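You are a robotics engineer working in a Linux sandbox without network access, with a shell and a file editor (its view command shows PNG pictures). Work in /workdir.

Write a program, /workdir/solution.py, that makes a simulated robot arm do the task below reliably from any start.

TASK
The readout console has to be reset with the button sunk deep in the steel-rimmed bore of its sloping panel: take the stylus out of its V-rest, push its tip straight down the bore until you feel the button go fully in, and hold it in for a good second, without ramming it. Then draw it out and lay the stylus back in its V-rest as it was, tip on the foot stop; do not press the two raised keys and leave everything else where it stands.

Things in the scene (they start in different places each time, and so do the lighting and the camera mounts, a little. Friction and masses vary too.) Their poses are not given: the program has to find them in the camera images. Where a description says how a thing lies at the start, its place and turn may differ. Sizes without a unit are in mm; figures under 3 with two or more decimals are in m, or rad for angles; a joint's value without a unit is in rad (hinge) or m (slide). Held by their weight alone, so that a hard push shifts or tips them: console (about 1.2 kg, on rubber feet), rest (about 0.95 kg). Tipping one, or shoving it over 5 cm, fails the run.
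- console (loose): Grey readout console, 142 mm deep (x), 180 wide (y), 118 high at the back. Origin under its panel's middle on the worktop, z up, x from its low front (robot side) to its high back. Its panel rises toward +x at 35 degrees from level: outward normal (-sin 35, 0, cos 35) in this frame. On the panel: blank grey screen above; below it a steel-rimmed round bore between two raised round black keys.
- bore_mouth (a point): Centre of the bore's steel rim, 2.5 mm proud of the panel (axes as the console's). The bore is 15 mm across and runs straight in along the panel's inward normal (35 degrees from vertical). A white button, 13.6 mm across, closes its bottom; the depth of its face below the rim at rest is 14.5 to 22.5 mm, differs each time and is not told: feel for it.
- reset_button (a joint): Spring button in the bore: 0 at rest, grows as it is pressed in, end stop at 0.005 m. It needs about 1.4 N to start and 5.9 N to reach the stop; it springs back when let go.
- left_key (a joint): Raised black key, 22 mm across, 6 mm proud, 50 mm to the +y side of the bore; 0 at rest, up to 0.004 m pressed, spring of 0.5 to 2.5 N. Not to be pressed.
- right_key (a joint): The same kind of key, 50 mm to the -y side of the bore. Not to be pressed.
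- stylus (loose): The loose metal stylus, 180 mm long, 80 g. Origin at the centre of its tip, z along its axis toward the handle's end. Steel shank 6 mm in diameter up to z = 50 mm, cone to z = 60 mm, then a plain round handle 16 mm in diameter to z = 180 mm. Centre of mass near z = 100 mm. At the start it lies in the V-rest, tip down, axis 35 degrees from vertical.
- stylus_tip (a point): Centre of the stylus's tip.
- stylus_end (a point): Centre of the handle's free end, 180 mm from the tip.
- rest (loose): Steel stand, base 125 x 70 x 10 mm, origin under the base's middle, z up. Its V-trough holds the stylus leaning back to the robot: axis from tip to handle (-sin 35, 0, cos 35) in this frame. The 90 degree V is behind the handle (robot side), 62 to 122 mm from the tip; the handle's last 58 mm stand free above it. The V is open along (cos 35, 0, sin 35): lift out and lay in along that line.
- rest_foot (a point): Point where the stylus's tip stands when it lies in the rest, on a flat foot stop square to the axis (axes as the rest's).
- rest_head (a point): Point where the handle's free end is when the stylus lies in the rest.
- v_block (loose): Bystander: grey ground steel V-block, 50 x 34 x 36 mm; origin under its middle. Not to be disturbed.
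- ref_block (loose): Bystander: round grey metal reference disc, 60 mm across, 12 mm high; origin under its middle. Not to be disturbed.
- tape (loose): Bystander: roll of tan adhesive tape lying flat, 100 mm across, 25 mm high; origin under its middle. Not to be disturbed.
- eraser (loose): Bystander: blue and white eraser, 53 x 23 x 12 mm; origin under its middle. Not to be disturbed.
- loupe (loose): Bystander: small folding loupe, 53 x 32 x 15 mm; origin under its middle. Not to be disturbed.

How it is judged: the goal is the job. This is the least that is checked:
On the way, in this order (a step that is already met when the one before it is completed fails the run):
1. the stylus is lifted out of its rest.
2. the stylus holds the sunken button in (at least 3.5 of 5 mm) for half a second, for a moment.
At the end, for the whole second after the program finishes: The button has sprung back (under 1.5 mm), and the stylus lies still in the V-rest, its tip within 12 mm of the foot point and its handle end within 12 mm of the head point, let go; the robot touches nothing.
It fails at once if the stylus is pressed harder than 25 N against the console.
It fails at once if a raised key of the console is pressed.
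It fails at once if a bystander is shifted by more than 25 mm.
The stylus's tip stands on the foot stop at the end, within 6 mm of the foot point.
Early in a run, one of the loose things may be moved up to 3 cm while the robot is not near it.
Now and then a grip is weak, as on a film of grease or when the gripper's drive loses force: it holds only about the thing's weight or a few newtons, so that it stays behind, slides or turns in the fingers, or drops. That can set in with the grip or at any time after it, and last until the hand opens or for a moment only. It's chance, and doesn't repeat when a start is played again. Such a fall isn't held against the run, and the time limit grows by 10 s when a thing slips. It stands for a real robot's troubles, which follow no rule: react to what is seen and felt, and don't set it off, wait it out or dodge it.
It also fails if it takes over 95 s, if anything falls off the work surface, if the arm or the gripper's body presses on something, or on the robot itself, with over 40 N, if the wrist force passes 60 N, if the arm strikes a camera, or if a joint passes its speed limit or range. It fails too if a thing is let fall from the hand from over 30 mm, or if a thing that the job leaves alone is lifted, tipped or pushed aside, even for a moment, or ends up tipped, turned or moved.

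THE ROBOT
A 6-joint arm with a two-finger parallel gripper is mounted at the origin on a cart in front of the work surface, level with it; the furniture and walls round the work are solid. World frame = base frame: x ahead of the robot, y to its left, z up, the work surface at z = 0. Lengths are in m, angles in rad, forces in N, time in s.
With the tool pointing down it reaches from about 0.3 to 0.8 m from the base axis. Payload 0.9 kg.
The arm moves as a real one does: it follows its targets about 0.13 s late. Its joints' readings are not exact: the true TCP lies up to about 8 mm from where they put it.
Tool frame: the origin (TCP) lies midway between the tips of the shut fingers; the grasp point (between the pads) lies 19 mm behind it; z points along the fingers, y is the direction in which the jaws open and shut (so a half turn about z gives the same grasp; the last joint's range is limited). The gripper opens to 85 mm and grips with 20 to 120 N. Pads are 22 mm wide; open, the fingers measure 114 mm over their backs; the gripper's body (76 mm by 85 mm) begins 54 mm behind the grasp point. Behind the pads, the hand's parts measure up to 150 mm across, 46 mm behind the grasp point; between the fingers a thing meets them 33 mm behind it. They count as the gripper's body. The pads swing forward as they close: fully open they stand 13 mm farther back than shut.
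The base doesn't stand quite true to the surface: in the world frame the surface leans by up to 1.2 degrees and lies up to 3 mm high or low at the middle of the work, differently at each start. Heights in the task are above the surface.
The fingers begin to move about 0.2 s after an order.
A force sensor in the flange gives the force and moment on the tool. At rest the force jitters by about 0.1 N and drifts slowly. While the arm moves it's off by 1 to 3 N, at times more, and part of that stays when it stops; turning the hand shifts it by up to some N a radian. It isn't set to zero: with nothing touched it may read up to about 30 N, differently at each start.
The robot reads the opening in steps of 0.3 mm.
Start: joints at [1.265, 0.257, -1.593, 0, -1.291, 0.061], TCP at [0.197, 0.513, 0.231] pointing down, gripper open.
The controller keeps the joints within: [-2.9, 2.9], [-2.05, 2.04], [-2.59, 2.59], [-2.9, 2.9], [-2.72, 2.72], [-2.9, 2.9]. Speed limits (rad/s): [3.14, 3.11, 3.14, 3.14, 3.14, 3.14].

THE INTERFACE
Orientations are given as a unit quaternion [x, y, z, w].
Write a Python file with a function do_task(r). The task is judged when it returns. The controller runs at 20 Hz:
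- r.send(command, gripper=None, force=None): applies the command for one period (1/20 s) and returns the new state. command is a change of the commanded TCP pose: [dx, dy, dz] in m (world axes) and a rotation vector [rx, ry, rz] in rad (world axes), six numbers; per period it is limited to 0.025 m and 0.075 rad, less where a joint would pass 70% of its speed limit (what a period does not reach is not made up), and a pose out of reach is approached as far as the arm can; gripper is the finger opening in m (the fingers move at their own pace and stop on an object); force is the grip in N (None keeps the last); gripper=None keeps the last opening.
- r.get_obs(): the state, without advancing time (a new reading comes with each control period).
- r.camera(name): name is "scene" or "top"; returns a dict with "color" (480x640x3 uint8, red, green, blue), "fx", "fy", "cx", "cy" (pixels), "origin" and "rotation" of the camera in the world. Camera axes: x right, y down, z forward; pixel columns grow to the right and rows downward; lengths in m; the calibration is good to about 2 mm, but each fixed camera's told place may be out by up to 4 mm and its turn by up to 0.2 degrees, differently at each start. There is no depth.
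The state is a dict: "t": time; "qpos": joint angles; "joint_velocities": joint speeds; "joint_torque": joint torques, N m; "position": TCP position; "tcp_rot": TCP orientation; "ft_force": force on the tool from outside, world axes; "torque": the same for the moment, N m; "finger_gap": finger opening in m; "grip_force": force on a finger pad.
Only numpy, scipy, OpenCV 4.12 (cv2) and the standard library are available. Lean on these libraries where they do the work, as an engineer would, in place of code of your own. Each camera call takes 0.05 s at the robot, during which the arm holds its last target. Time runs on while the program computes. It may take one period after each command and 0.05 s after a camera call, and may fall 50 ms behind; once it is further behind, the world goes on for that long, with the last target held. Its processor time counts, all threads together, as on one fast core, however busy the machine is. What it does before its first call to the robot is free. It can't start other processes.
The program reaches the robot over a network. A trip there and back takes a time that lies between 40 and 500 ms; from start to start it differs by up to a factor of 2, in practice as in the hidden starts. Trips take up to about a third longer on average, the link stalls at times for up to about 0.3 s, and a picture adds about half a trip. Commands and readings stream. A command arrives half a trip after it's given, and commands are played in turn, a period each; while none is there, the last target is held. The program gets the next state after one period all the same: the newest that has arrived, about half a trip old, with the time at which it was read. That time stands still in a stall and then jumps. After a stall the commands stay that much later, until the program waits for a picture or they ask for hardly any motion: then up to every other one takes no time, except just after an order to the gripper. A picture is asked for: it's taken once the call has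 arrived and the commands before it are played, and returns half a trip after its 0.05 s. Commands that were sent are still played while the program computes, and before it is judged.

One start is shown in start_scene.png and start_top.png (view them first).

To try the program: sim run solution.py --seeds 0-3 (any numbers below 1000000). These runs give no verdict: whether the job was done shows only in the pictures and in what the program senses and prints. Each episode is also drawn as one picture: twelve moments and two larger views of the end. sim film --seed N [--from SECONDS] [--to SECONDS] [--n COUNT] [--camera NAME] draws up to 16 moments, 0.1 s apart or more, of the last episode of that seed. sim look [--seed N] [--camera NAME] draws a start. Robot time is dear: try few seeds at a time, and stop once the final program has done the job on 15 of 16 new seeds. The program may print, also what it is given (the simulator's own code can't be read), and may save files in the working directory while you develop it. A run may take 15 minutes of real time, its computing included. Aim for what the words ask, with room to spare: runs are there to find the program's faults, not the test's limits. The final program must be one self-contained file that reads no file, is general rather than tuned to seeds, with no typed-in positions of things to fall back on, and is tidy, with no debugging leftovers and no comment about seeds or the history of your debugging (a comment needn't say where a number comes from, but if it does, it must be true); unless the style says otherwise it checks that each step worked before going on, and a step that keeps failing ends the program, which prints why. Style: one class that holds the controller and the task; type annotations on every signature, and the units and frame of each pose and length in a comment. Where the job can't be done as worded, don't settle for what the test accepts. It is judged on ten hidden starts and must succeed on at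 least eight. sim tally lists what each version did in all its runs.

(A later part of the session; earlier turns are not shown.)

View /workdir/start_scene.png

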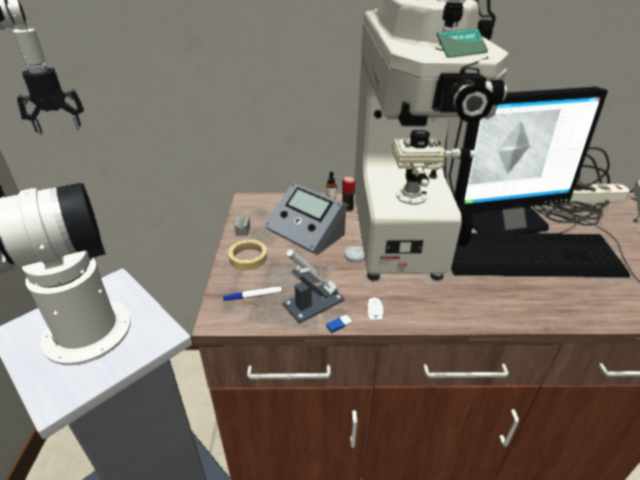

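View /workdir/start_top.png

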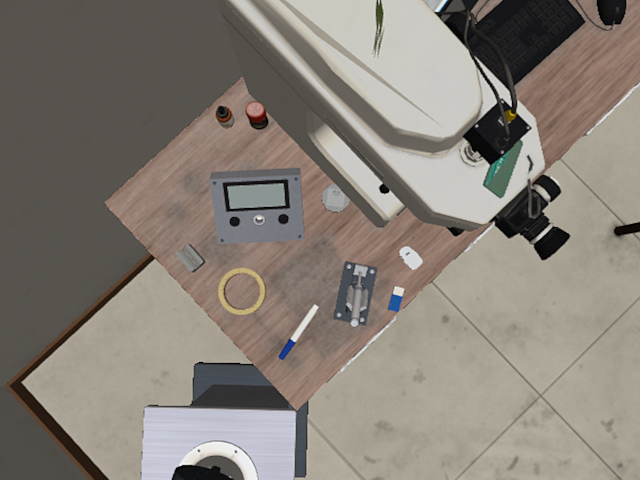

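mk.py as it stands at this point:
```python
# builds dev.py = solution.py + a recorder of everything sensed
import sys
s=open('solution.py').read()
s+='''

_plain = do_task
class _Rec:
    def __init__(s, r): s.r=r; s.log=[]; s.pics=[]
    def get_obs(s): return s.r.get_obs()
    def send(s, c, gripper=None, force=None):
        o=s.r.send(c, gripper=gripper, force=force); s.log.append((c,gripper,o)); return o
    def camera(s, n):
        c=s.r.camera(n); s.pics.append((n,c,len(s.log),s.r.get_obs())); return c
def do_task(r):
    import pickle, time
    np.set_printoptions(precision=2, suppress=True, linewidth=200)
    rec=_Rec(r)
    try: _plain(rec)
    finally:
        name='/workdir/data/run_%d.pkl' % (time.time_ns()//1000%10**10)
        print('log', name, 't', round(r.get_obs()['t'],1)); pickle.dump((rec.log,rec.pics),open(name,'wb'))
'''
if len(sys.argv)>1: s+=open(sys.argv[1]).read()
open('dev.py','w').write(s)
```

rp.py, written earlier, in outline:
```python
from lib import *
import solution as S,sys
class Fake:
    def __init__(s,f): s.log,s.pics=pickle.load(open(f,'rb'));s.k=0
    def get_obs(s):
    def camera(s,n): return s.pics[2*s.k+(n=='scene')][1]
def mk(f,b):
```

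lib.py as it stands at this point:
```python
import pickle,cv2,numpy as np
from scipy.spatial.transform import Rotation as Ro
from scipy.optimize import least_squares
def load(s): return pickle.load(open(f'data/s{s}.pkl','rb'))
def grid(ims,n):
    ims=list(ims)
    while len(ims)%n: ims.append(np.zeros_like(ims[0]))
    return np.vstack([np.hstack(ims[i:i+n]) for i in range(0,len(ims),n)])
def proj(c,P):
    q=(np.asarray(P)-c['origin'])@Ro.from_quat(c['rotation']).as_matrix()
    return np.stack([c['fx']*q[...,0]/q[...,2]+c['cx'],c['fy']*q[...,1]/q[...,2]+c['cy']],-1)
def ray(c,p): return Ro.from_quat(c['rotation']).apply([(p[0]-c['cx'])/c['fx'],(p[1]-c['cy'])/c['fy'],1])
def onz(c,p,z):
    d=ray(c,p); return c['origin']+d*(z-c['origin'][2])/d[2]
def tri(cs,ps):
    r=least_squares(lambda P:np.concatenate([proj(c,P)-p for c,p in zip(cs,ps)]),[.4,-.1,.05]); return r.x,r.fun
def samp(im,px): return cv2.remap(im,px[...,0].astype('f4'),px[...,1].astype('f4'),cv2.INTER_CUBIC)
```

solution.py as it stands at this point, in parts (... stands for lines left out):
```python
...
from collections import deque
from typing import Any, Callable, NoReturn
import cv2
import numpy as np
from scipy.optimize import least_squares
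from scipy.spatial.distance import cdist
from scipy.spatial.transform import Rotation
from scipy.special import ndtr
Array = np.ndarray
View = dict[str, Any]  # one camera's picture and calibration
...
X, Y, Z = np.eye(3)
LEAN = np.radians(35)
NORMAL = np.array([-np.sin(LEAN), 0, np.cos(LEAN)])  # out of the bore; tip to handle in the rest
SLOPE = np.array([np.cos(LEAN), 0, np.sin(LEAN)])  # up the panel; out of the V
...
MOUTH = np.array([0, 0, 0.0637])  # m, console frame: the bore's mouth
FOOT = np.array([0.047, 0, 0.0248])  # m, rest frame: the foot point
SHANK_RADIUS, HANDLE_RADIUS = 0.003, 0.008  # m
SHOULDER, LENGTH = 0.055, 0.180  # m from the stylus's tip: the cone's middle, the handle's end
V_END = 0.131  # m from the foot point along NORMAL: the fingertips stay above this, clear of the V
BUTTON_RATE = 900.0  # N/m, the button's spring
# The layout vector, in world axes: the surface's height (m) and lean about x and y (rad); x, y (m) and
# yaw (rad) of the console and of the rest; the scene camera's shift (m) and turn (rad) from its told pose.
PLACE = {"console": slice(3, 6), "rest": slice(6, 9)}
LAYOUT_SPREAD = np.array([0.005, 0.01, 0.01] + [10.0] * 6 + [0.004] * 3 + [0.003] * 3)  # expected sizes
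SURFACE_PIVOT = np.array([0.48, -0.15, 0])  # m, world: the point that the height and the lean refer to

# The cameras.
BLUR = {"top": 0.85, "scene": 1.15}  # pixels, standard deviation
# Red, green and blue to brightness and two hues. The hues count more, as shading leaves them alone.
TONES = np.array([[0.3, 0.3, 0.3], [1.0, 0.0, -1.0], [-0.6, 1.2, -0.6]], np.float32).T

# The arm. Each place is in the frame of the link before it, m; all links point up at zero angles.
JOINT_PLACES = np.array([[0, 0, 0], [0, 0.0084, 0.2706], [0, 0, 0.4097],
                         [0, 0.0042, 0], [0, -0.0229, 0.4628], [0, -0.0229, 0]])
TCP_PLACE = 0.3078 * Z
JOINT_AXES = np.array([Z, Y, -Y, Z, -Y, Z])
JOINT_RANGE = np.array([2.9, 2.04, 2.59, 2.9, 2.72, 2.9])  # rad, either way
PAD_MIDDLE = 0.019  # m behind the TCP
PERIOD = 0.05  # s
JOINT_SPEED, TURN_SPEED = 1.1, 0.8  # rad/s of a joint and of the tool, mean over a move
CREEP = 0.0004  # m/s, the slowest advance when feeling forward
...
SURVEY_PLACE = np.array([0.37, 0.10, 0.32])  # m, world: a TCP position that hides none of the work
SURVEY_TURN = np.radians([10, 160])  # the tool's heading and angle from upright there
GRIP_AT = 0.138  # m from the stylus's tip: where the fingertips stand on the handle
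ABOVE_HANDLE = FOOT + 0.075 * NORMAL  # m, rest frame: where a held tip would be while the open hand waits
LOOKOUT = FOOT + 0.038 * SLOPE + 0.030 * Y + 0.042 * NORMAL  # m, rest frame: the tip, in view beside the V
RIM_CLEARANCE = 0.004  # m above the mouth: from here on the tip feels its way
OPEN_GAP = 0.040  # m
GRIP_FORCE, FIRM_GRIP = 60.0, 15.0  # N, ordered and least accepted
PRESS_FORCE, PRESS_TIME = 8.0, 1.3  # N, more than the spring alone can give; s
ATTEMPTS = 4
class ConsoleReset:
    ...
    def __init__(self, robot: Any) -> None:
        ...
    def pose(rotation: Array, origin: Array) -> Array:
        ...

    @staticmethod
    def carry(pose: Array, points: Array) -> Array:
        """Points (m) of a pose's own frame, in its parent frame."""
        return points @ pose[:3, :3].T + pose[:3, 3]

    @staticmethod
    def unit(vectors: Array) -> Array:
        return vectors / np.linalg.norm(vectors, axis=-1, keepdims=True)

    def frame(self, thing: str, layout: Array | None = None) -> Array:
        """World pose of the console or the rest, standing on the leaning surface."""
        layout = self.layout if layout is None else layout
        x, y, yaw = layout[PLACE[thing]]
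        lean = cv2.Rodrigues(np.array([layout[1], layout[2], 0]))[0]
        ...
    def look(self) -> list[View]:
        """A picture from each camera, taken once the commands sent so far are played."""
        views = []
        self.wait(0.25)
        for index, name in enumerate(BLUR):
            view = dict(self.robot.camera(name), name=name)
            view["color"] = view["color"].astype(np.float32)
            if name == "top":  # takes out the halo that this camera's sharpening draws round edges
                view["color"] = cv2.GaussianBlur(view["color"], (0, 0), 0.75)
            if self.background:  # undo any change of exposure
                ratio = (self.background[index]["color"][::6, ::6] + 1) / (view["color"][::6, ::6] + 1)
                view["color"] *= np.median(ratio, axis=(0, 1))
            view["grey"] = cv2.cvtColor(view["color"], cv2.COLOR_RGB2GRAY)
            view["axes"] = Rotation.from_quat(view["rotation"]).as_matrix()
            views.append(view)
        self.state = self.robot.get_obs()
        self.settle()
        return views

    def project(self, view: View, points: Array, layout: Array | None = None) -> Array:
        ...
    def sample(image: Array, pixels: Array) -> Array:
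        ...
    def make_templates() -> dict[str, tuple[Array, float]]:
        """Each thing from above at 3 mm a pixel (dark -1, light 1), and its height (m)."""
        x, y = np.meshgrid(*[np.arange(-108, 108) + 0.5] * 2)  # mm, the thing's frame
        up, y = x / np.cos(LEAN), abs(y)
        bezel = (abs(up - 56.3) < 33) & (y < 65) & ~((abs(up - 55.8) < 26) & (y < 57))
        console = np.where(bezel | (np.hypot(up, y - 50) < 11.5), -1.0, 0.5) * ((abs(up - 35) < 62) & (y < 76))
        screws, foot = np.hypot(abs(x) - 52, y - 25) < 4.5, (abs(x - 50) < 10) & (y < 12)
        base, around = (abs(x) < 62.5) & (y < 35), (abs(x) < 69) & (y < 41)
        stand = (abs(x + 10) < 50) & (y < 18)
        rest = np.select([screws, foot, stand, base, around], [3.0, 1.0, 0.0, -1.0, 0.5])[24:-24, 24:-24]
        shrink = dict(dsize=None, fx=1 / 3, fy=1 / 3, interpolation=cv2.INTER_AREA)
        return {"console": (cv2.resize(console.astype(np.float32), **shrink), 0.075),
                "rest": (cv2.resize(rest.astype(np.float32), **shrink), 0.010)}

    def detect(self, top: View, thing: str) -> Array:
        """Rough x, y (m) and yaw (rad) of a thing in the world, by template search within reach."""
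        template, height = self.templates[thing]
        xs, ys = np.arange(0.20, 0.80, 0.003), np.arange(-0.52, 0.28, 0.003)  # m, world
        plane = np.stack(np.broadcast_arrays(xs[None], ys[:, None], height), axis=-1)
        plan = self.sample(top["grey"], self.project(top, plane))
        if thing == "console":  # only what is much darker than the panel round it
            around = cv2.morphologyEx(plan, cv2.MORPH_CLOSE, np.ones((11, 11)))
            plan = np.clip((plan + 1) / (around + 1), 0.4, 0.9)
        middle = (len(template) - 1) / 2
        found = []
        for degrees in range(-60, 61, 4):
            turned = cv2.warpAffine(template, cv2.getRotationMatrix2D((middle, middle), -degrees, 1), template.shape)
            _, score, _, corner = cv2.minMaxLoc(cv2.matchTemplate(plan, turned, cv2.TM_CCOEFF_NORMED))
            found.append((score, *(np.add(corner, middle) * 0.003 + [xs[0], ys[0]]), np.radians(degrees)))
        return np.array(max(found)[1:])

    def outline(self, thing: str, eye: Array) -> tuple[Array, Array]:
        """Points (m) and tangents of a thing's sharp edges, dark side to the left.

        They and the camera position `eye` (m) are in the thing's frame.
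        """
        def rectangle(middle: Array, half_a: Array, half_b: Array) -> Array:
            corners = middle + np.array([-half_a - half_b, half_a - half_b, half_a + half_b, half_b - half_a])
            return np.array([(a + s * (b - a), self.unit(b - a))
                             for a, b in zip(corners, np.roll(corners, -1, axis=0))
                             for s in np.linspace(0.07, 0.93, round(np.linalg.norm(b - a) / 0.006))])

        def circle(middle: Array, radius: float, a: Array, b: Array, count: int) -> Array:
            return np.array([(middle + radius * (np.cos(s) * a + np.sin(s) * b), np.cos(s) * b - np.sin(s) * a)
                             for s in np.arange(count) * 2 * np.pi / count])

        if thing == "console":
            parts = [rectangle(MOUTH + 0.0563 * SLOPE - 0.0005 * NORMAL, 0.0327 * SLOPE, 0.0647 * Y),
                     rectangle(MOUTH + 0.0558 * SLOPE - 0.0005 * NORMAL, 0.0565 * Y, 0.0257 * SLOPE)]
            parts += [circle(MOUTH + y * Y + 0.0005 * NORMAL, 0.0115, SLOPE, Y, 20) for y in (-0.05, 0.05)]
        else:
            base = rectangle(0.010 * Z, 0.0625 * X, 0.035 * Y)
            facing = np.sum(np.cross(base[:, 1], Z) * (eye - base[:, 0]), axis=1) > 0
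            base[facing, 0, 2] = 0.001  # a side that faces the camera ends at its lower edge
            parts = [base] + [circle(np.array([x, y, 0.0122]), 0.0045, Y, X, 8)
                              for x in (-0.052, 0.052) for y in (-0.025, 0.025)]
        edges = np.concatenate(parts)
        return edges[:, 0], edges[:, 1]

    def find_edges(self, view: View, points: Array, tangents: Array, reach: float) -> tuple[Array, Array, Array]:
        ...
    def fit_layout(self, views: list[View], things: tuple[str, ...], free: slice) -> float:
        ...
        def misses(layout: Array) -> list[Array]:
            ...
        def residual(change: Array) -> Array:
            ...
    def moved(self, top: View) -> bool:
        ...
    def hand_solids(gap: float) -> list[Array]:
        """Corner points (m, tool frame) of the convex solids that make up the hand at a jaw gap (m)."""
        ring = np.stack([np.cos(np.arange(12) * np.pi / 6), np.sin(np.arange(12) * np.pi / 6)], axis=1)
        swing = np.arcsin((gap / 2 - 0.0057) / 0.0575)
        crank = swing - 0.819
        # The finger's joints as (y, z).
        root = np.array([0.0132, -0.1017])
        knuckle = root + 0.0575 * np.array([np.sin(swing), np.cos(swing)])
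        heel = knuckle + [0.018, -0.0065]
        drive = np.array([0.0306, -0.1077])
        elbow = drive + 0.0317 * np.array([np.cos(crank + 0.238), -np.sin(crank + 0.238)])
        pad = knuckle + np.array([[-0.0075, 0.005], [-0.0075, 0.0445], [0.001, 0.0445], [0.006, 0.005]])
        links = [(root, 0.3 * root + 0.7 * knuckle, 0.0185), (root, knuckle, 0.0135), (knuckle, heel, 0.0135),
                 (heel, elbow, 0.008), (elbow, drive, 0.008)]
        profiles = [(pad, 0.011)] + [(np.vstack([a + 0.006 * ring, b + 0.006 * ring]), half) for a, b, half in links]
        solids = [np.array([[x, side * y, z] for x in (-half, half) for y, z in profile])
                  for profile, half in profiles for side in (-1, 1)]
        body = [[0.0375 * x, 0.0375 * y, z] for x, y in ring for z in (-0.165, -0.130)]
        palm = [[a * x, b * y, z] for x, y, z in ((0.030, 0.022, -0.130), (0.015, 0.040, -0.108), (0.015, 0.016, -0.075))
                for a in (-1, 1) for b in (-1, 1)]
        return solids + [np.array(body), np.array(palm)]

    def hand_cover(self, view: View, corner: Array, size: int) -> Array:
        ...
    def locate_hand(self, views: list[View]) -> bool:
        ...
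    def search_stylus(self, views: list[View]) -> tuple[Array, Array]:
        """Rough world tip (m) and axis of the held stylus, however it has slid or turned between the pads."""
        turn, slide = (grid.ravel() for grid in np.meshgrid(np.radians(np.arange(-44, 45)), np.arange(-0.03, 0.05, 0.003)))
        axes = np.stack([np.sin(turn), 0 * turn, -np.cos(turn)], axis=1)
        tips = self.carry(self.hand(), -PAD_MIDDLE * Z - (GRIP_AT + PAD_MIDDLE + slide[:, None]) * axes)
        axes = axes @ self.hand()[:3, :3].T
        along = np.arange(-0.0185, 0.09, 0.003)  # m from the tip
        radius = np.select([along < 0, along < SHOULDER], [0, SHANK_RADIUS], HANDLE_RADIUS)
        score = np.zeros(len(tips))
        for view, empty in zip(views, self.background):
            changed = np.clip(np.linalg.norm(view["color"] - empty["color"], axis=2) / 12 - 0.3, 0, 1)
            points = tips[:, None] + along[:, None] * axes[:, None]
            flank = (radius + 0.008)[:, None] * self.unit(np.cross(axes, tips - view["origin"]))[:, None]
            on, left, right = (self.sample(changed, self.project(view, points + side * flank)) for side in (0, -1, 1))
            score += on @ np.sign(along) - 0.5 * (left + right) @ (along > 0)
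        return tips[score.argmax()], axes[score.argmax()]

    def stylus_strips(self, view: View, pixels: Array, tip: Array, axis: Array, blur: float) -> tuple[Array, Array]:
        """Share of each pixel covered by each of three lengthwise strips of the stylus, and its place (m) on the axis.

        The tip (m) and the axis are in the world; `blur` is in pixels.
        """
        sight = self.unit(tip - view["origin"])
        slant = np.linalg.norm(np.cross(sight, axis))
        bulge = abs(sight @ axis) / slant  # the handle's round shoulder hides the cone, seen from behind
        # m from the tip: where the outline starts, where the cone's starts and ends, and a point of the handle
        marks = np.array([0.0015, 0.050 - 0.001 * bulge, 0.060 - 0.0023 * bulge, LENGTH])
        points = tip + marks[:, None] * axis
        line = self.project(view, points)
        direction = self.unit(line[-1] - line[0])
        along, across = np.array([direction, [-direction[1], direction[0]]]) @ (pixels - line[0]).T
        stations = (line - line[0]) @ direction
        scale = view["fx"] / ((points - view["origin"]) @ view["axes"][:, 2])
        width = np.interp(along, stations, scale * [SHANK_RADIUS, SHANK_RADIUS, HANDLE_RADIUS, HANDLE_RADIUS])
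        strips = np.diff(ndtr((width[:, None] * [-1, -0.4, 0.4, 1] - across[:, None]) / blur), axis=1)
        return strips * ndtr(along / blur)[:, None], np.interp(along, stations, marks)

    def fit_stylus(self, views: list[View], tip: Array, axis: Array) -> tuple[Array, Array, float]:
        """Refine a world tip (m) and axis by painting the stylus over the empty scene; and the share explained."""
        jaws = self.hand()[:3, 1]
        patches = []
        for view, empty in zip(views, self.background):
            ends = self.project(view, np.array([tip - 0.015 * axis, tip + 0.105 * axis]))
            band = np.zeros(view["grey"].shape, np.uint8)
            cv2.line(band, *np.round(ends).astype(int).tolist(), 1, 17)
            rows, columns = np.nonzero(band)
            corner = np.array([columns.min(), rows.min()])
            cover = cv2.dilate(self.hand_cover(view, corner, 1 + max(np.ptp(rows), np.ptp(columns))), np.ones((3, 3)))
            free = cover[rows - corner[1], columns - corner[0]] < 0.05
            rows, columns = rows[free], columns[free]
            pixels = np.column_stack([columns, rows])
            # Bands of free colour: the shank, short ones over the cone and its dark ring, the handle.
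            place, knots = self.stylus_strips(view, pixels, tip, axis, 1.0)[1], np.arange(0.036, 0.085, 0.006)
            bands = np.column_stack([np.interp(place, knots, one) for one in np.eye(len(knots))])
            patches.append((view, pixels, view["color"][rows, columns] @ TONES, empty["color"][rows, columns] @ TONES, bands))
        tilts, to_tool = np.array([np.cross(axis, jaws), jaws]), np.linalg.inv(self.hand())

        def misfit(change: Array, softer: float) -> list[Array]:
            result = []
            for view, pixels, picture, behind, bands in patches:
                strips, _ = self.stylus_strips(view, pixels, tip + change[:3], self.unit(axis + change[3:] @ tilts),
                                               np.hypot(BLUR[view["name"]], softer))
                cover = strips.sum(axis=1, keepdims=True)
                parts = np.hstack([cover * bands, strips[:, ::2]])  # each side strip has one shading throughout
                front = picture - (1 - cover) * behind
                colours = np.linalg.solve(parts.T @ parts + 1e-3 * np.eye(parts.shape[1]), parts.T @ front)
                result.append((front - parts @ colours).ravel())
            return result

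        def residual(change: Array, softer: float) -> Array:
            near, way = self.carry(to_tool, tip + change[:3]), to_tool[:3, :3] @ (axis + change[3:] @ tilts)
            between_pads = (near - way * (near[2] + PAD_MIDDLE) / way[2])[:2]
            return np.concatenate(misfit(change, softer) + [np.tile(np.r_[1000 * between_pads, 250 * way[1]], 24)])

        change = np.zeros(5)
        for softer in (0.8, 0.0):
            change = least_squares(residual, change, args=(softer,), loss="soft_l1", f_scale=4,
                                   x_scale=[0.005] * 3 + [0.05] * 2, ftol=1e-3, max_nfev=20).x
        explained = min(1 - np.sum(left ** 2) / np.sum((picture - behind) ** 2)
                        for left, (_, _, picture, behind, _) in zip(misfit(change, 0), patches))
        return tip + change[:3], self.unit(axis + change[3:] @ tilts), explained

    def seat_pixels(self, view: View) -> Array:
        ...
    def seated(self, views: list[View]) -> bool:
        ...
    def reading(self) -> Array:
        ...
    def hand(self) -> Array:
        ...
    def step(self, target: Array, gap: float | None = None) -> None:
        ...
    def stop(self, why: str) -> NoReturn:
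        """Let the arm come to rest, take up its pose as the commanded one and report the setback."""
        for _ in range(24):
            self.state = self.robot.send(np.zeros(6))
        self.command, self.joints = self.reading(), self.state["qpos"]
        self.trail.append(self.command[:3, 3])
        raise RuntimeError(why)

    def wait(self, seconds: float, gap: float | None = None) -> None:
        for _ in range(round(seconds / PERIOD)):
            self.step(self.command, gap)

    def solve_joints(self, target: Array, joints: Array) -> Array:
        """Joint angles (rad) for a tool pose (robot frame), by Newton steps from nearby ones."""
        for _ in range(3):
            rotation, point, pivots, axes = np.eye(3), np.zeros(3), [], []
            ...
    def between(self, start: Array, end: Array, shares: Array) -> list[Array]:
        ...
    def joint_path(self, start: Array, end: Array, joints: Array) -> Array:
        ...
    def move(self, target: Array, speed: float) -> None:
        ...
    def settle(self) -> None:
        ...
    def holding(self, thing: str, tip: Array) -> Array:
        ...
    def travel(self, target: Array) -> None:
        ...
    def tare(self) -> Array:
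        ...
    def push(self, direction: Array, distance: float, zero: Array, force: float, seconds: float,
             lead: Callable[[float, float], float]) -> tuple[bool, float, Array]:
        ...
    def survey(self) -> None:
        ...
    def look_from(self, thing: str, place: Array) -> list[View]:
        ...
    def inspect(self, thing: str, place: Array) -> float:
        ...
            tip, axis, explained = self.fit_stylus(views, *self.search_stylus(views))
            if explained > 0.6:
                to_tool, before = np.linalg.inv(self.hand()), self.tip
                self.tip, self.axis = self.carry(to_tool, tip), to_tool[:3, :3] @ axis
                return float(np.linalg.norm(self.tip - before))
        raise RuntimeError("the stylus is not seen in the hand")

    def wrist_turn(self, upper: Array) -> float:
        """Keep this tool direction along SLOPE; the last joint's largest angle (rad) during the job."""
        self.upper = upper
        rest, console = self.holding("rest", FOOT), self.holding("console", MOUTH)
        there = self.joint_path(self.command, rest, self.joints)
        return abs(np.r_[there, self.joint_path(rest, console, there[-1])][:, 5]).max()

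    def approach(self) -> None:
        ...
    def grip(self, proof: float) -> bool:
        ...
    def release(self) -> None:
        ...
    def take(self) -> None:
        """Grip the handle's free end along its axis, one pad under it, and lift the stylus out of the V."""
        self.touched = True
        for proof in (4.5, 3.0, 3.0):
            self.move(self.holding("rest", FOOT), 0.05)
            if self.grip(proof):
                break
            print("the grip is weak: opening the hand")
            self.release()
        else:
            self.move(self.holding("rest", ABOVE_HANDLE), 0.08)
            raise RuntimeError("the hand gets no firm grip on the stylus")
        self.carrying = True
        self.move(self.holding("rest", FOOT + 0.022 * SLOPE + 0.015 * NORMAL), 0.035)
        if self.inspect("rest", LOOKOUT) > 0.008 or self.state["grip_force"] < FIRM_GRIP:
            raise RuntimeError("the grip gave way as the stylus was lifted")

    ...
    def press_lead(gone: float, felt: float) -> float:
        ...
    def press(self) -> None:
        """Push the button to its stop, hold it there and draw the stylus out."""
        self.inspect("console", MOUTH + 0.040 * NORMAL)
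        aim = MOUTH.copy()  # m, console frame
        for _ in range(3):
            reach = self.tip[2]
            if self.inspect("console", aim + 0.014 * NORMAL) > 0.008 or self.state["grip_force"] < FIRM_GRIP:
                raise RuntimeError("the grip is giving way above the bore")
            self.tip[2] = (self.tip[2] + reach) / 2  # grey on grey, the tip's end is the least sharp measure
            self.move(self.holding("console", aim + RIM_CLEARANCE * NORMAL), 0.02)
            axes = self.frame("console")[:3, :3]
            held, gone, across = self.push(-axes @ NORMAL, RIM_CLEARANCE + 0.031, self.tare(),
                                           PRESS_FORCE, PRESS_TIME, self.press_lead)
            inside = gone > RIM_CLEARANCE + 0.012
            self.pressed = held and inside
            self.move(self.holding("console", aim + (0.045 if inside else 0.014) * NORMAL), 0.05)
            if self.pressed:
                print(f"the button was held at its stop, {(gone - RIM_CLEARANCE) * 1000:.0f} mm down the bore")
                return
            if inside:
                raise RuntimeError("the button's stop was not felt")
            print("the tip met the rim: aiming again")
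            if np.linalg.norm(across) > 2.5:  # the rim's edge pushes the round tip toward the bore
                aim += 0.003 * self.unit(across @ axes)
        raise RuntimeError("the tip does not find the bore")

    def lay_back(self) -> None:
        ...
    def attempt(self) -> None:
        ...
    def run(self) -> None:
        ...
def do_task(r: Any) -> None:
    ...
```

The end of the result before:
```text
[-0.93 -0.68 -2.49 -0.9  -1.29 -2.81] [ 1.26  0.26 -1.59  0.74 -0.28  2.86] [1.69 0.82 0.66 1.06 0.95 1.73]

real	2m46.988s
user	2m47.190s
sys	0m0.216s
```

```bash
cd /workdir; python3 - <<'E'
s=open('solution.py').read()
def rep(a,b):
    global s
    assert s.count(a)==1,a
    s=s.replace(a,b)
rep('''        palm = [[a * x, b * y, z] for x, y, z in ((0.030, 0.022, -0.130), (0.015, 0.040, -0.108), (0.015, 0.016, -0.075))
                for a in (-1, 1) for b in (-1, 1)]
''','''        quarter = ((0.030, 0.022, -0.130), (0.015, 0.040, -0.108), (0.015, 0.016, -0.075))
        palm = [[a * x, b * y, z] for x, y, z in quarter for a in (-1, 1) for b in (-1, 1)]
''')
rep('''        turn, slide = (grid.ravel() for grid in np.meshgrid(np.radians(np.arange(-44, 45)), np.arange(-0.03, 0.05, 0.003)))
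''','''        turns, slides = np.radians(np.arange(-44, 45)), np.arange(-0.03, 0.05, 0.003)  # rad about tool y; m outward
        turn, slide = (grid.ravel() for grid in np.meshgrid(turns, slides))
''')
rep('''            patches.append((view, pixels, view["color"][rows, columns] @ TONES, empty["color"][rows, columns] @ TONES, bands))
''','''            picture, behind = (one["color"][rows, columns] @ TONES for one in (view, empty))
            patches.append((view, pixels, picture, behind, bands))
''')
rep('''            between_pads = (near - way * (near[2] + PAD_MIDDLE) / way[2])[:2]
''','''            # The handle should pass near the pads' middle (m, tool frame) and lie flat against them.
            between_pads = (near - way * (near[2] + PAD_MIDDLE) / way[2])[:2]
''')
rep('''        change = np.zeros(5)
''','''        change = np.zeros(5)  # the tip's shift (m, world axes) and the axis's two tilts (rad)
''')
rep("(dark -1, light 1)","(dark negative, light positive)")
rep('''BLUR = {"top": 0.85, "scene": 1.15}  # pixels, standard deviation''','''CAMERAS = ("top", "scene")
BLUR = {"top": 0.85, "scene": 1.15}  # pixels, standard deviation''')
rep("enumerate(BLUR)","enumerate(CAMERAS)")
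rep('''    def unit(vectors: Array) -> Array:
''','''    def unit(vectors: Array) -> Array:
        """Vectors scaled to length one."""
''')
rep('''    def wait(self, seconds: float, gap: float | None = None) -> None:
''','''    def wait(self, seconds: float, gap: float | None = None) -> None:
        """Hold the commanded pose, ordering a jaw gap (m) if one is given."""
''')
rep("# The finger's joints as (y, z).","# The finger's joints as (y, z); each link has two ends and a half width in x.")
rep('''        if thing == "console":
            parts''','''        if thing == "console":  # the screen's black bezel, outside and inside, and the two keys
            parts''')
rep('''        else:
            base = rectangle''','''        else:  # the dark base and its four bright screws
            base = rectangle''')
rep('''        slant = np.linalg.norm(np.cross(sight, axis))
        bulge = abs(sight @ axis) / slant  # the handle's round shoulder hides the cone, seen from behind
        # m from the tip: where the outline starts, where the cone's starts and ends, and a point of the handle
''','''        bulge = abs(sight @ axis) / np.linalg.norm(np.cross(sight, axis))  # seen from behind, the handle hides the cone
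        # m from the tip: where the outline starts, where it begins and ends to widen, and the handle's end
''')
rep('''        """Refine a world tip (m) and axis by painting the stylus over the empty scene; and the share explained."""''','''        """Refine the held stylus's world tip (m) and axis by painting it over the last survey's pictures.

        Also returns the share of the pictures' change that this explains, in the worse of the two.
        """''')
rep('''        self.inspect("console", MOUTH + 0.040 * NORMAL)
''','''        self.inspect("console", MOUTH + 0.040 * NORMAL)  # high enough for a stylus that has slid out
        self.check_grip(0)
''')
rep('''            if self.inspect("console", aim + 0.014 * NORMAL) > 0.008 or self.state["grip_force"] < FIRM_GRIP:
                raise RuntimeError("the grip is giving way above the bore")
''','''            self.check_grip(self.inspect("console", aim + 0.014 * NORMAL))
''')
rep('''        if self.inspect("rest", LOOKOUT) > 0.008 or self.state["grip_force"] < FIRM_GRIP:
            raise RuntimeError("the grip gave way as the stylus was lifted")
''','''        self.check_grip(self.inspect("rest", LOOKOUT))
''')
rep('''    def wrist_turn(''','''    def check_grip(self, slip: float = 0.0) -> None:
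        """Report a setback if the stylus has just slipped (m) by more than the measuring error or the grip is weak."""
        if slip > 0.008:
            raise RuntimeError(f"the stylus has slipped by {slip * 1000:.0f} mm")
        if self.state["grip_force"] < FIRM_GRIP:
            raise RuntimeError("the grip has lost its force")

    def wrist_turn(''')
rep("self.check_grip(0)","self.check_grip()")
rep('''        for proof in (4.5, 3.0, 3.0):
''','''        for proof in (4.5, 3.0, 3.0):  # N; less after the first, in case it was the rest that slid
''')
rep("            reach = self.tip[2]\n","            reach = self.tip[2]  # m, tool frame\n")
open('solution.py','w').write(s)
E
awk 'length>120{print FILENAME": "FNR}' solution.py
cat spy.py > f3.py; cat >> f3.py <<'E'
# loosen the jaws once, during the first carry, until the stylus has had time to slide, then close again
_press=ConsoleReset.press; _d=[0]
def _p(self):
    if not _d[0]:
        _d[0]=1
        self.wait(0.6,0.0160)
        for g in (0.0162,0.0163): self.wait(0.4,g); print('g',g,self.state['grip_force'])
        self.wait(LOOSE,0.0168); self.wait(1.0,0.0); print('gap',self.state['finger_gap'])
    _press(self)
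ConsoleReset.press=_p
E
(cat f3.py; echo "LOOSE=0.1") > f4.py; python3 mk.py f4.py; sim run dev.py --seeds 12
```

```text
seed 12: ran (49.63 s, 0.45 s of it while the program computed)
  peaks (forces smoothed over 0.04 s; joint_speed as a share of its limit): {'wrist_N': 11.64, 'joint_speed': 0.4}
  printed:
         3.1 survey [  -2.   -9.  -16.  580.    3. -375.  431. -293. -763.]
    a thing has been moved: surveying again
         9.2 survey [  -2.   -8.  -15.  567.   12. -375.  431. -293. -763.]
        12.3 seated True
        12.3 locate_hand (True, array([-0.76,  1.64,  4.19]))
        16.1 push True gone 0.1 across 0.8 force 6.9
        18.8 inspect rest slip 1.5 tip [ -0.6   1.4 137.6] axis [ 0.5 -0.2] grip 58 rest [ 431.2 -293.7]
    g 0.0162 3.8512212596833706
    g 0.0163 2.036459008231759
    gap 0.014601999999999999
        25.2 inspect console slip 2.9 tip [  2.2   1.5 138.3] axis [ 0.1 -0.4] grip 59 rest [ 431.2 -293.7]
        27.1 inspect console slip 4.5 tip [ -0.3   2.2 134.7] axis [ 0.5 -0.5] grip 59 rest [ 431.2 -293.7]
        36.1 push True gone 23.6 across 1.5 force 11.9
    the button was held at its stop, 20 mm down the bore
        41.6 inspect rest slip 1.5 tip [ -0.4   1.6 137.9] axis [ 0.6 -0.1] grip 59 rest [ 431.2 -293.7]
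        45.1 push True gone 0.5 across 0.8 force 2.6
        48.2 seated True
    done: the console is reset and the stylus is back in its rest
    log /workdir/data/run_1577051745.pkl t 48.2
seed 12 drawn, picture: /workdir/pics/film_45_12.png
1 run
```

```bash
cd /workdir; (sed 's/self.wait(LOOSE,0.0168)/self.wait(LOOSE,0.022)/' f3.py; echo "LOOSE=0.15") > f4.py; python3 mk.py f4.py; sim run dev.py --seeds 12
```

```text
seed 12: ran (33.72 s, 0.42 s of it while the program computed)
  peaks (forces smoothed over 0.04 s; joint_speed as a share of its limit): {'wrist_N': 4.82, 'joint_speed': 0.4}
  printed:
         3.1 survey [  -2.   -9.  -16.  580.    3. -375.  431. -293. -763.]
    a thing has been moved: surveying again
         9.2 survey [  -2.   -8.  -15.  567.   12. -375.  431. -293. -763.]
        12.3 seated True
        12.3 locate_hand (True, array([-0.83,  1.7 ,  4.45]))
        16.1 push True gone 0.1 across 0.8 force 5.5
        18.8 inspect rest slip 2.5 tip [ -1.1   2.1 137.2] axis [ 0.6 -0.4] grip 59 rest [ 430.9 -293.4]
    g 0.0162 2.587178908288479
    g 0.0163 0.9512748755514622
    setback at 22 s: the stylus has dropped out of the hand
    a thing has been moved: surveying again
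    setback at 28 s: the console and the rest are not both found
    setback at 30 s: the console and the rest are not both found
    setback at 32 s: the console and the rest are not both found
    giving up after 4 setbacks
    log /workdir/data/run_1679110141.pkl t 32.3
seed 12 drawn, picture: /workdir/pics/film_46_12.png
1 run
```

View /workdir/pics/film_46_12.png

```bash
cd /workdir; cat > so.py <<'E'
from rp import *
# a slide of the stylus in the hand, emulated by shifting the believed hand pose along its axis
for f in (1018885089,977128361,1189522039):
  r,c=mk(f'data/run_{f}.pkl',2);r.k=3;c.locate_hand(c.look());o=c.offset.copy()
  for k in (4,5):
    r.k=k;v=c.look();out=[]
    for d in (0,.015,.03,-.012):
        c.offset=o-d*c.reading()[:3,2];t,a,q=c.fit_stylus(v,*c.search_stylus(v));out.append(np.r_[c.carry(np.linalg.inv(c.hand()),t)*1e3-[0,0,d*1e3],q].round(1))
    print(*out)
E
python3 so.py
```

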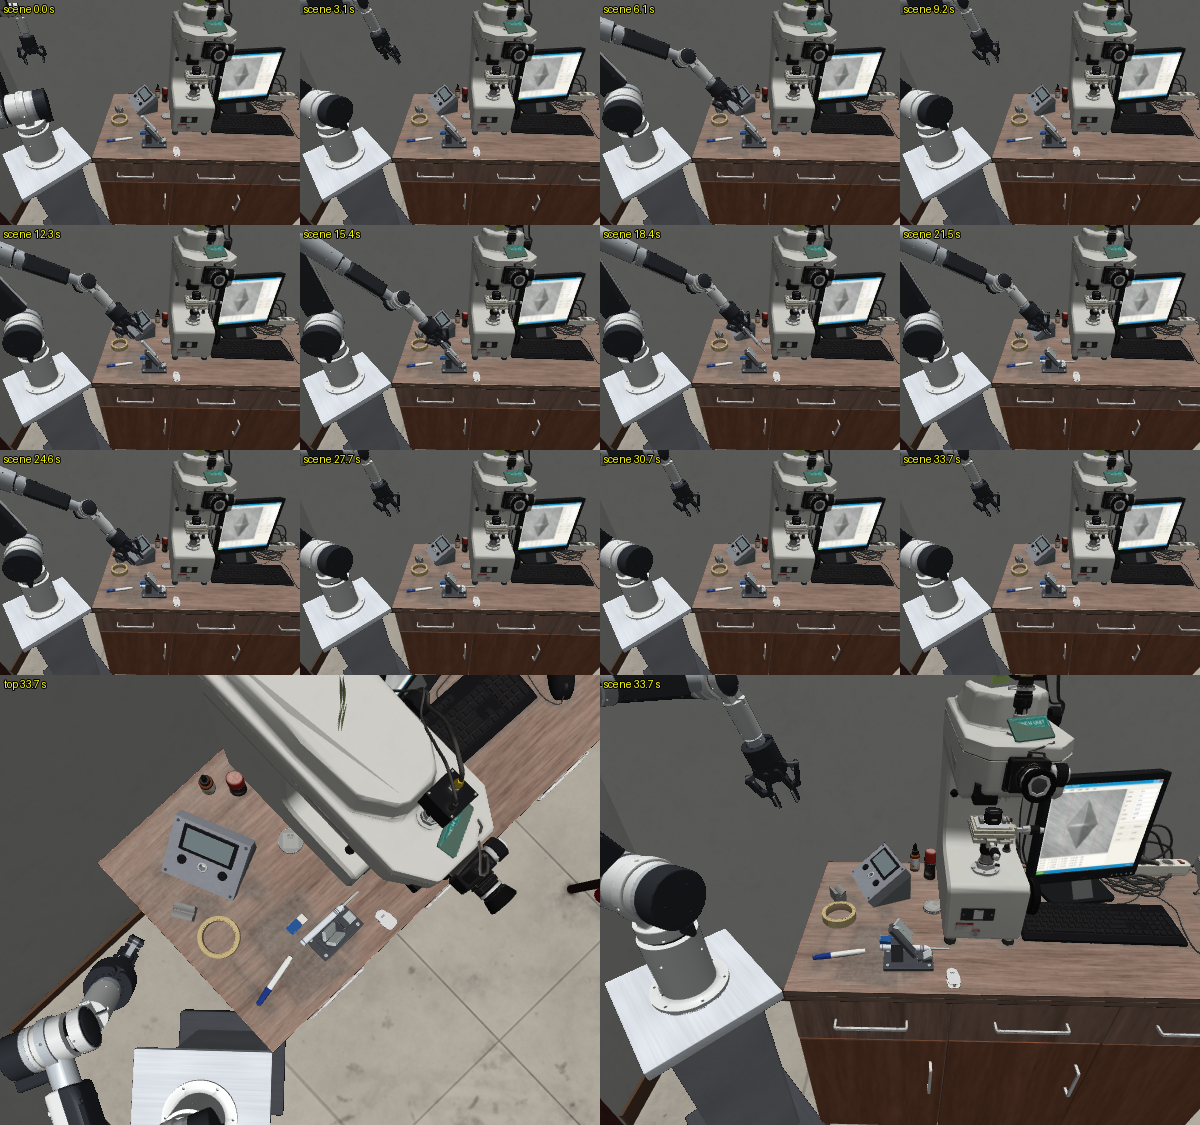

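```text
[  0.8   2.9 138.5   1. ] [  0.7   2.9 138.7   0.6] [  0.6   2.9 138.7   0.5] [  0.7   2.9 138.5   1. ]
[  4.1   2.4 138.5   0.9] [  4.2   2.5 138.8   0.7] [  4.2   2.5 139.3   0.7] [  4.    2.5 138.6   0.9]
[ -0.6  -1.9 139.2   1. ] [ -0.3  -2.  139.    0.7] [ -0.2  -2.  138.9   0.6] [ -0.6  -2.  139.1   1. ]
[  0.4  -3.5 134.2   0.9] [  0.4  -3.6 134.3   0.5] [  0.8  -3.5 134.4   0.5] [  0.4  -3.4 134.3   0.9]
[  0.4   2.  139.4   1. ] [  0.4   2.  139.1   0.8] [  0.    2.  138.9   0.6] [  0.3   2.  139.1   1. ]
[ -0.9   2.2 139.8   0.9] [ -0.2   2.1 140.1   0.6] [ -0.1   2.2 140.1   0.5] [ -1.    2.5 139.8   0.9]
```

```bash
cd /workdir; sim run solution.py --seeds 3000-3007
```

```text
seed 3000: ran (55.95 s, 0.63 s of it while the program computed)
  peaks (forces smoothed over 0.04 s; joint_speed as a share of its limit): {'wrist_N': 12.17, 'joint_speed': 0.45}
  printed:
    a thing has been moved: surveying again
    the button was held at its stop, 23 mm down the bore
    done: the console is reset and the stylus is back in its rest
seed 3001: ran (54.32 s, 0.61 s of it while the program computed)
  peaks (forces smoothed over 0.04 s; joint_speed as a share of its limit): {'wrist_N': 12.05, 'joint_speed': 0.3}
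  printed:
    a thing has been moved: surveying again
    the button was held at its stop, 26 mm down the bore
    done: the console is reset and the stylus is back in its rest
seed 3002: ran (50.22 s, 0.57 s of it while the program computed)
  peaks (forces smoothed over 0.04 s; joint_speed as a share of its limit): {'wrist_N': 12.16, 'joint_speed': 0.36}
  printed:
    a thing has been moved: surveying again
    the button was held at its stop, 24 mm down the bore
    done: the console is reset and the stylus is back in its rest
seed 3003: ran (52.65 s, 0.55 s of it while the program computed)
  peaks (forces smoothed over 0.04 s; joint_speed as a share of its limit): {'wrist_N': 12.28, 'joint_speed': 0.31}
  printed:
    a thing has been moved: surveying again
    the button was held at its stop, 27 mm down the bore
    done: the console is reset and the stylus is back in its rest
seed 3004: ran (58.15 s, 0.53 s of it while the program computed)
  peaks (forces smoothed over 0.04 s; joint_speed as a share of its limit): {'wrist_N': 12.63, 'joint_speed': 0.34}
  printed:
    a thing has been moved: surveying again
    the button was held at its stop, 23 mm down the bore
    done: the console is reset and the stylus is back in its rest
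seed 3005: ran (47.48 s, 0.54 s of it while the program computed)
  peaks (forces smoothed over 0.04 s; joint_speed as a share of its limit): {'wrist_N': 12.89, 'joint_speed': 0.31}
  printed:
    a thing has been moved: surveying again
    the button was held at its stop, 27 mm down the bore
    done: the console is reset and the stylus is back in its rest
seed 3006: ran (52.89 s, 0.37 s of it while the program computed)
  peaks (forces smoothed over 0.04 s; joint_speed as a share of its limit): {'wrist_N': 13.36, 'joint_speed': 0.46}
  printed:
    a thing has been moved: surveying again
    the button was held at its stop, 25 mm down the bore
    done: the console is reset and the stylus is back in its rest
seed 3007: ran (46.56 s, 0.51 s of it while the program computed)
  peaks (forces smoothed over 0.04 s; joint_speed as a share of its limit): {'wrist_N': 14.47, 'joint_speed': 0.44}
  printed:
    a thing has been moved: surveying again
    the button was held at its stop, 21 mm down the bore
    done: the console is reset and the stylus is back in its rest
seed 3000 drawn, picture: /workdir/pics/film_54_3000.png
seed 3001 drawn, picture: /workdir/pics/film_54_3001.png
seed 3002 drawn, picture: /workdir/pics/film_54_3002.png
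seed 3003 drawn, picture: /workdir/pics/film_54_3003.png
seed 3004 drawn, picture: /workdir/pics/film_54_3004.png
seed 3005 drawn, picture: /workdir/pics/film_54_3005.png
seed 3006 drawn, picture: /workdir/pics/film_54_3006.png
seed 3007 drawn, picture: /workdir/pics/film_54_3007.png
8 run
```

```bash
cd /workdir; sim run solution.py --seeds 3008-3015 | grep -v drawn; sim tally | tail -4
python3 - <<'E'
from lib import *
import glob
ims=[]
for s in range(3000,3016):
    im=cv2.imread(glob.glob(f'pics/film_*_{s}.png')[0]);ims.append(np.hstack([im[800:1010,130:420],im[800:1010,790:1000]]))
cv2.imwrite('pics/a.png',grid(ims,4))
E
```

View /workdir/pics/a.png

```text
seed 3008: ran (58.84 s, 0.78 s of it while the program computed)
  peaks (forces smoothed over 0.04 s; joint_speed as a share of its limit): {'wrist_N': 12.83, 'joint_speed': 0.37}
  printed:
    a thing has been moved: surveying again
    setback at 19 s: the grip has lost its force
    the button was held at its stop, 25 mm down the bore
    done: the console is reset and the stylus is back in its rest
seed 3009: ran (60.68 s, 0.53 s of it while the program computed)
  peaks (forces smoothed over 0.04 s; joint_speed as a share of its limit): {'wrist_N': 14.19, 'joint_speed': 0.38}
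  printed:
    a thing has been moved: surveying again
    the button was held at its stop, 27 mm down the bore
    done: the console is reset and the stylus is back in its rest
seed 3010: ran (69.36 s, 0.47 s of it while the program computed)
  peaks (forces smoothed over 0.04 s; joint_speed as a share of its limit): {'wrist_N': 11.5, 'joint_speed': 0.5}
  printed:
    a thing has been moved: surveying again
    the button was held at its stop, 24 mm down the bore
    done: the console is reset and the stylus is back in its rest
seed 3011: ran (58.37 s, 0.52 s of it while the program computed)
  peaks (forces smoothed over 0.04 s; joint_speed as a share of its limit): {'wrist_N': 14.76, 'joint_speed': 0.46}
  printed:
    a thing has been moved: surveying again
    the button was held at its stop, 19 mm down the bore
    done: the console is reset and the stylus is back in its rest
seed 3012: ran (45.12 s, 0.49 s of it while the program computed)
  peaks (forces smoothed over 0.04 s; joint_speed as a share of its limit): {'wrist_N': 13.04, 'joint_speed': 0.47}
  printed:
    a thing has been moved: surveying again
    the button was held at its stop, 27 mm down the bore
    done: the console is reset and the stylus is back in its rest
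seed 3013: ran (53.2 s, 0.49 s of it while the program computed)
  peaks (forces smoothed over 0.04 s; joint_speed as a share of its limit): {'wrist_N': 12.98, 'joint_speed': 0.45}
  printed:
    a thing has been moved: surveying again
    the button was held at its stop, 23 mm down the bore
    done: the console is reset and the stylus is back in its rest
seed 3014: ran (55.18 s, 0.44 s of it while the program computed)
  peaks (forces smoothed over 0.04 s; joint_speed as a share of its limit): {'wrist_N': 11.22, 'joint_speed': 0.41}
  printed:
    a thing has been moved: surveying again
    the button was held at its stop, 23 mm down the bore
    done: the console is reset and the stylus is back in its rest
seed 3015: ran (46.76 s, 0.38 s of it while the program computed)
  peaks (forces smoothed over 0.04 s; joint_speed as a share of its limit): {'wrist_N': 12.72, 'joint_speed': 0.33}
  printed:
    a thing has been moved: surveying again
    the button was held at its stop, 24 mm down the bore
    done: the console is reset and the stylus is back in its rest
8 run
version 13, dev.py: 8 runs, on seeds 200-207; peak wrist force 14 N, highest fall 0 mm, largest shift of a thing to be left alone 0 mm
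version 14, dev.py: 1 runs, on seeds 12; peak wrist force 12 N, highest fall 0 mm, largest shift of a thing to be left alone 0 mm
version 15, dev.py: 1 runs, on seeds 12; peak wrist force 5 N, highest fall 40 mm, largest shift of a thing to be left alone 0 mm
version 16, solution.py as it stands: 16 runs, on seeds 3000-3015; peak wrist force 15 N, highest fall 0 mm, largest shift of a thing to be left alone 0 mm
```

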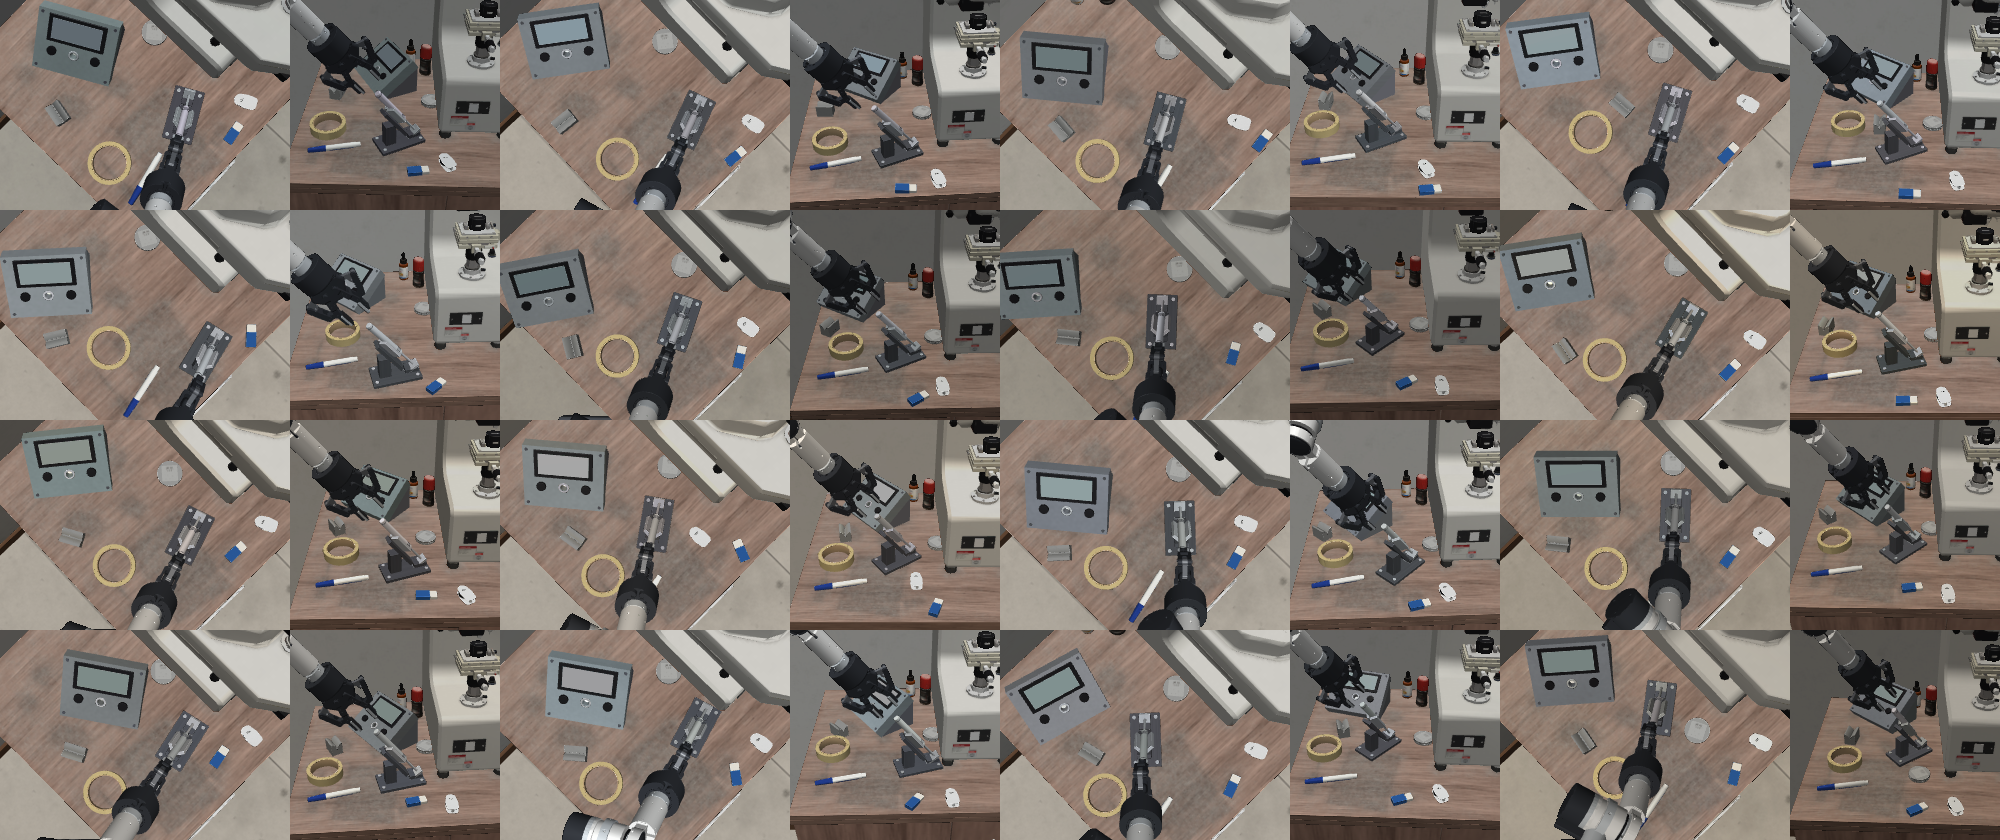

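```bash
cd /workdir; mkdir -p scratch; for f in *.py; do [ $f != solution.py ] && mv $f scratch/; done; mv data scratch/; grep -nE "seed|pickle|open\(|debug" solution.py; grep -c "^class " solution.py; wc -l solution.py; sim tally | tail -1; ls
```

```text
1
772 solution.py
version 16, solution.py as it stands: 16 runs, on seeds 3000-3015; peak wrist force 15 N, highest fall 0 mm, largest shift of a thing to be left alone 0 mm
pics
scratch
solution.py
start_scene.png
start_top.png
```

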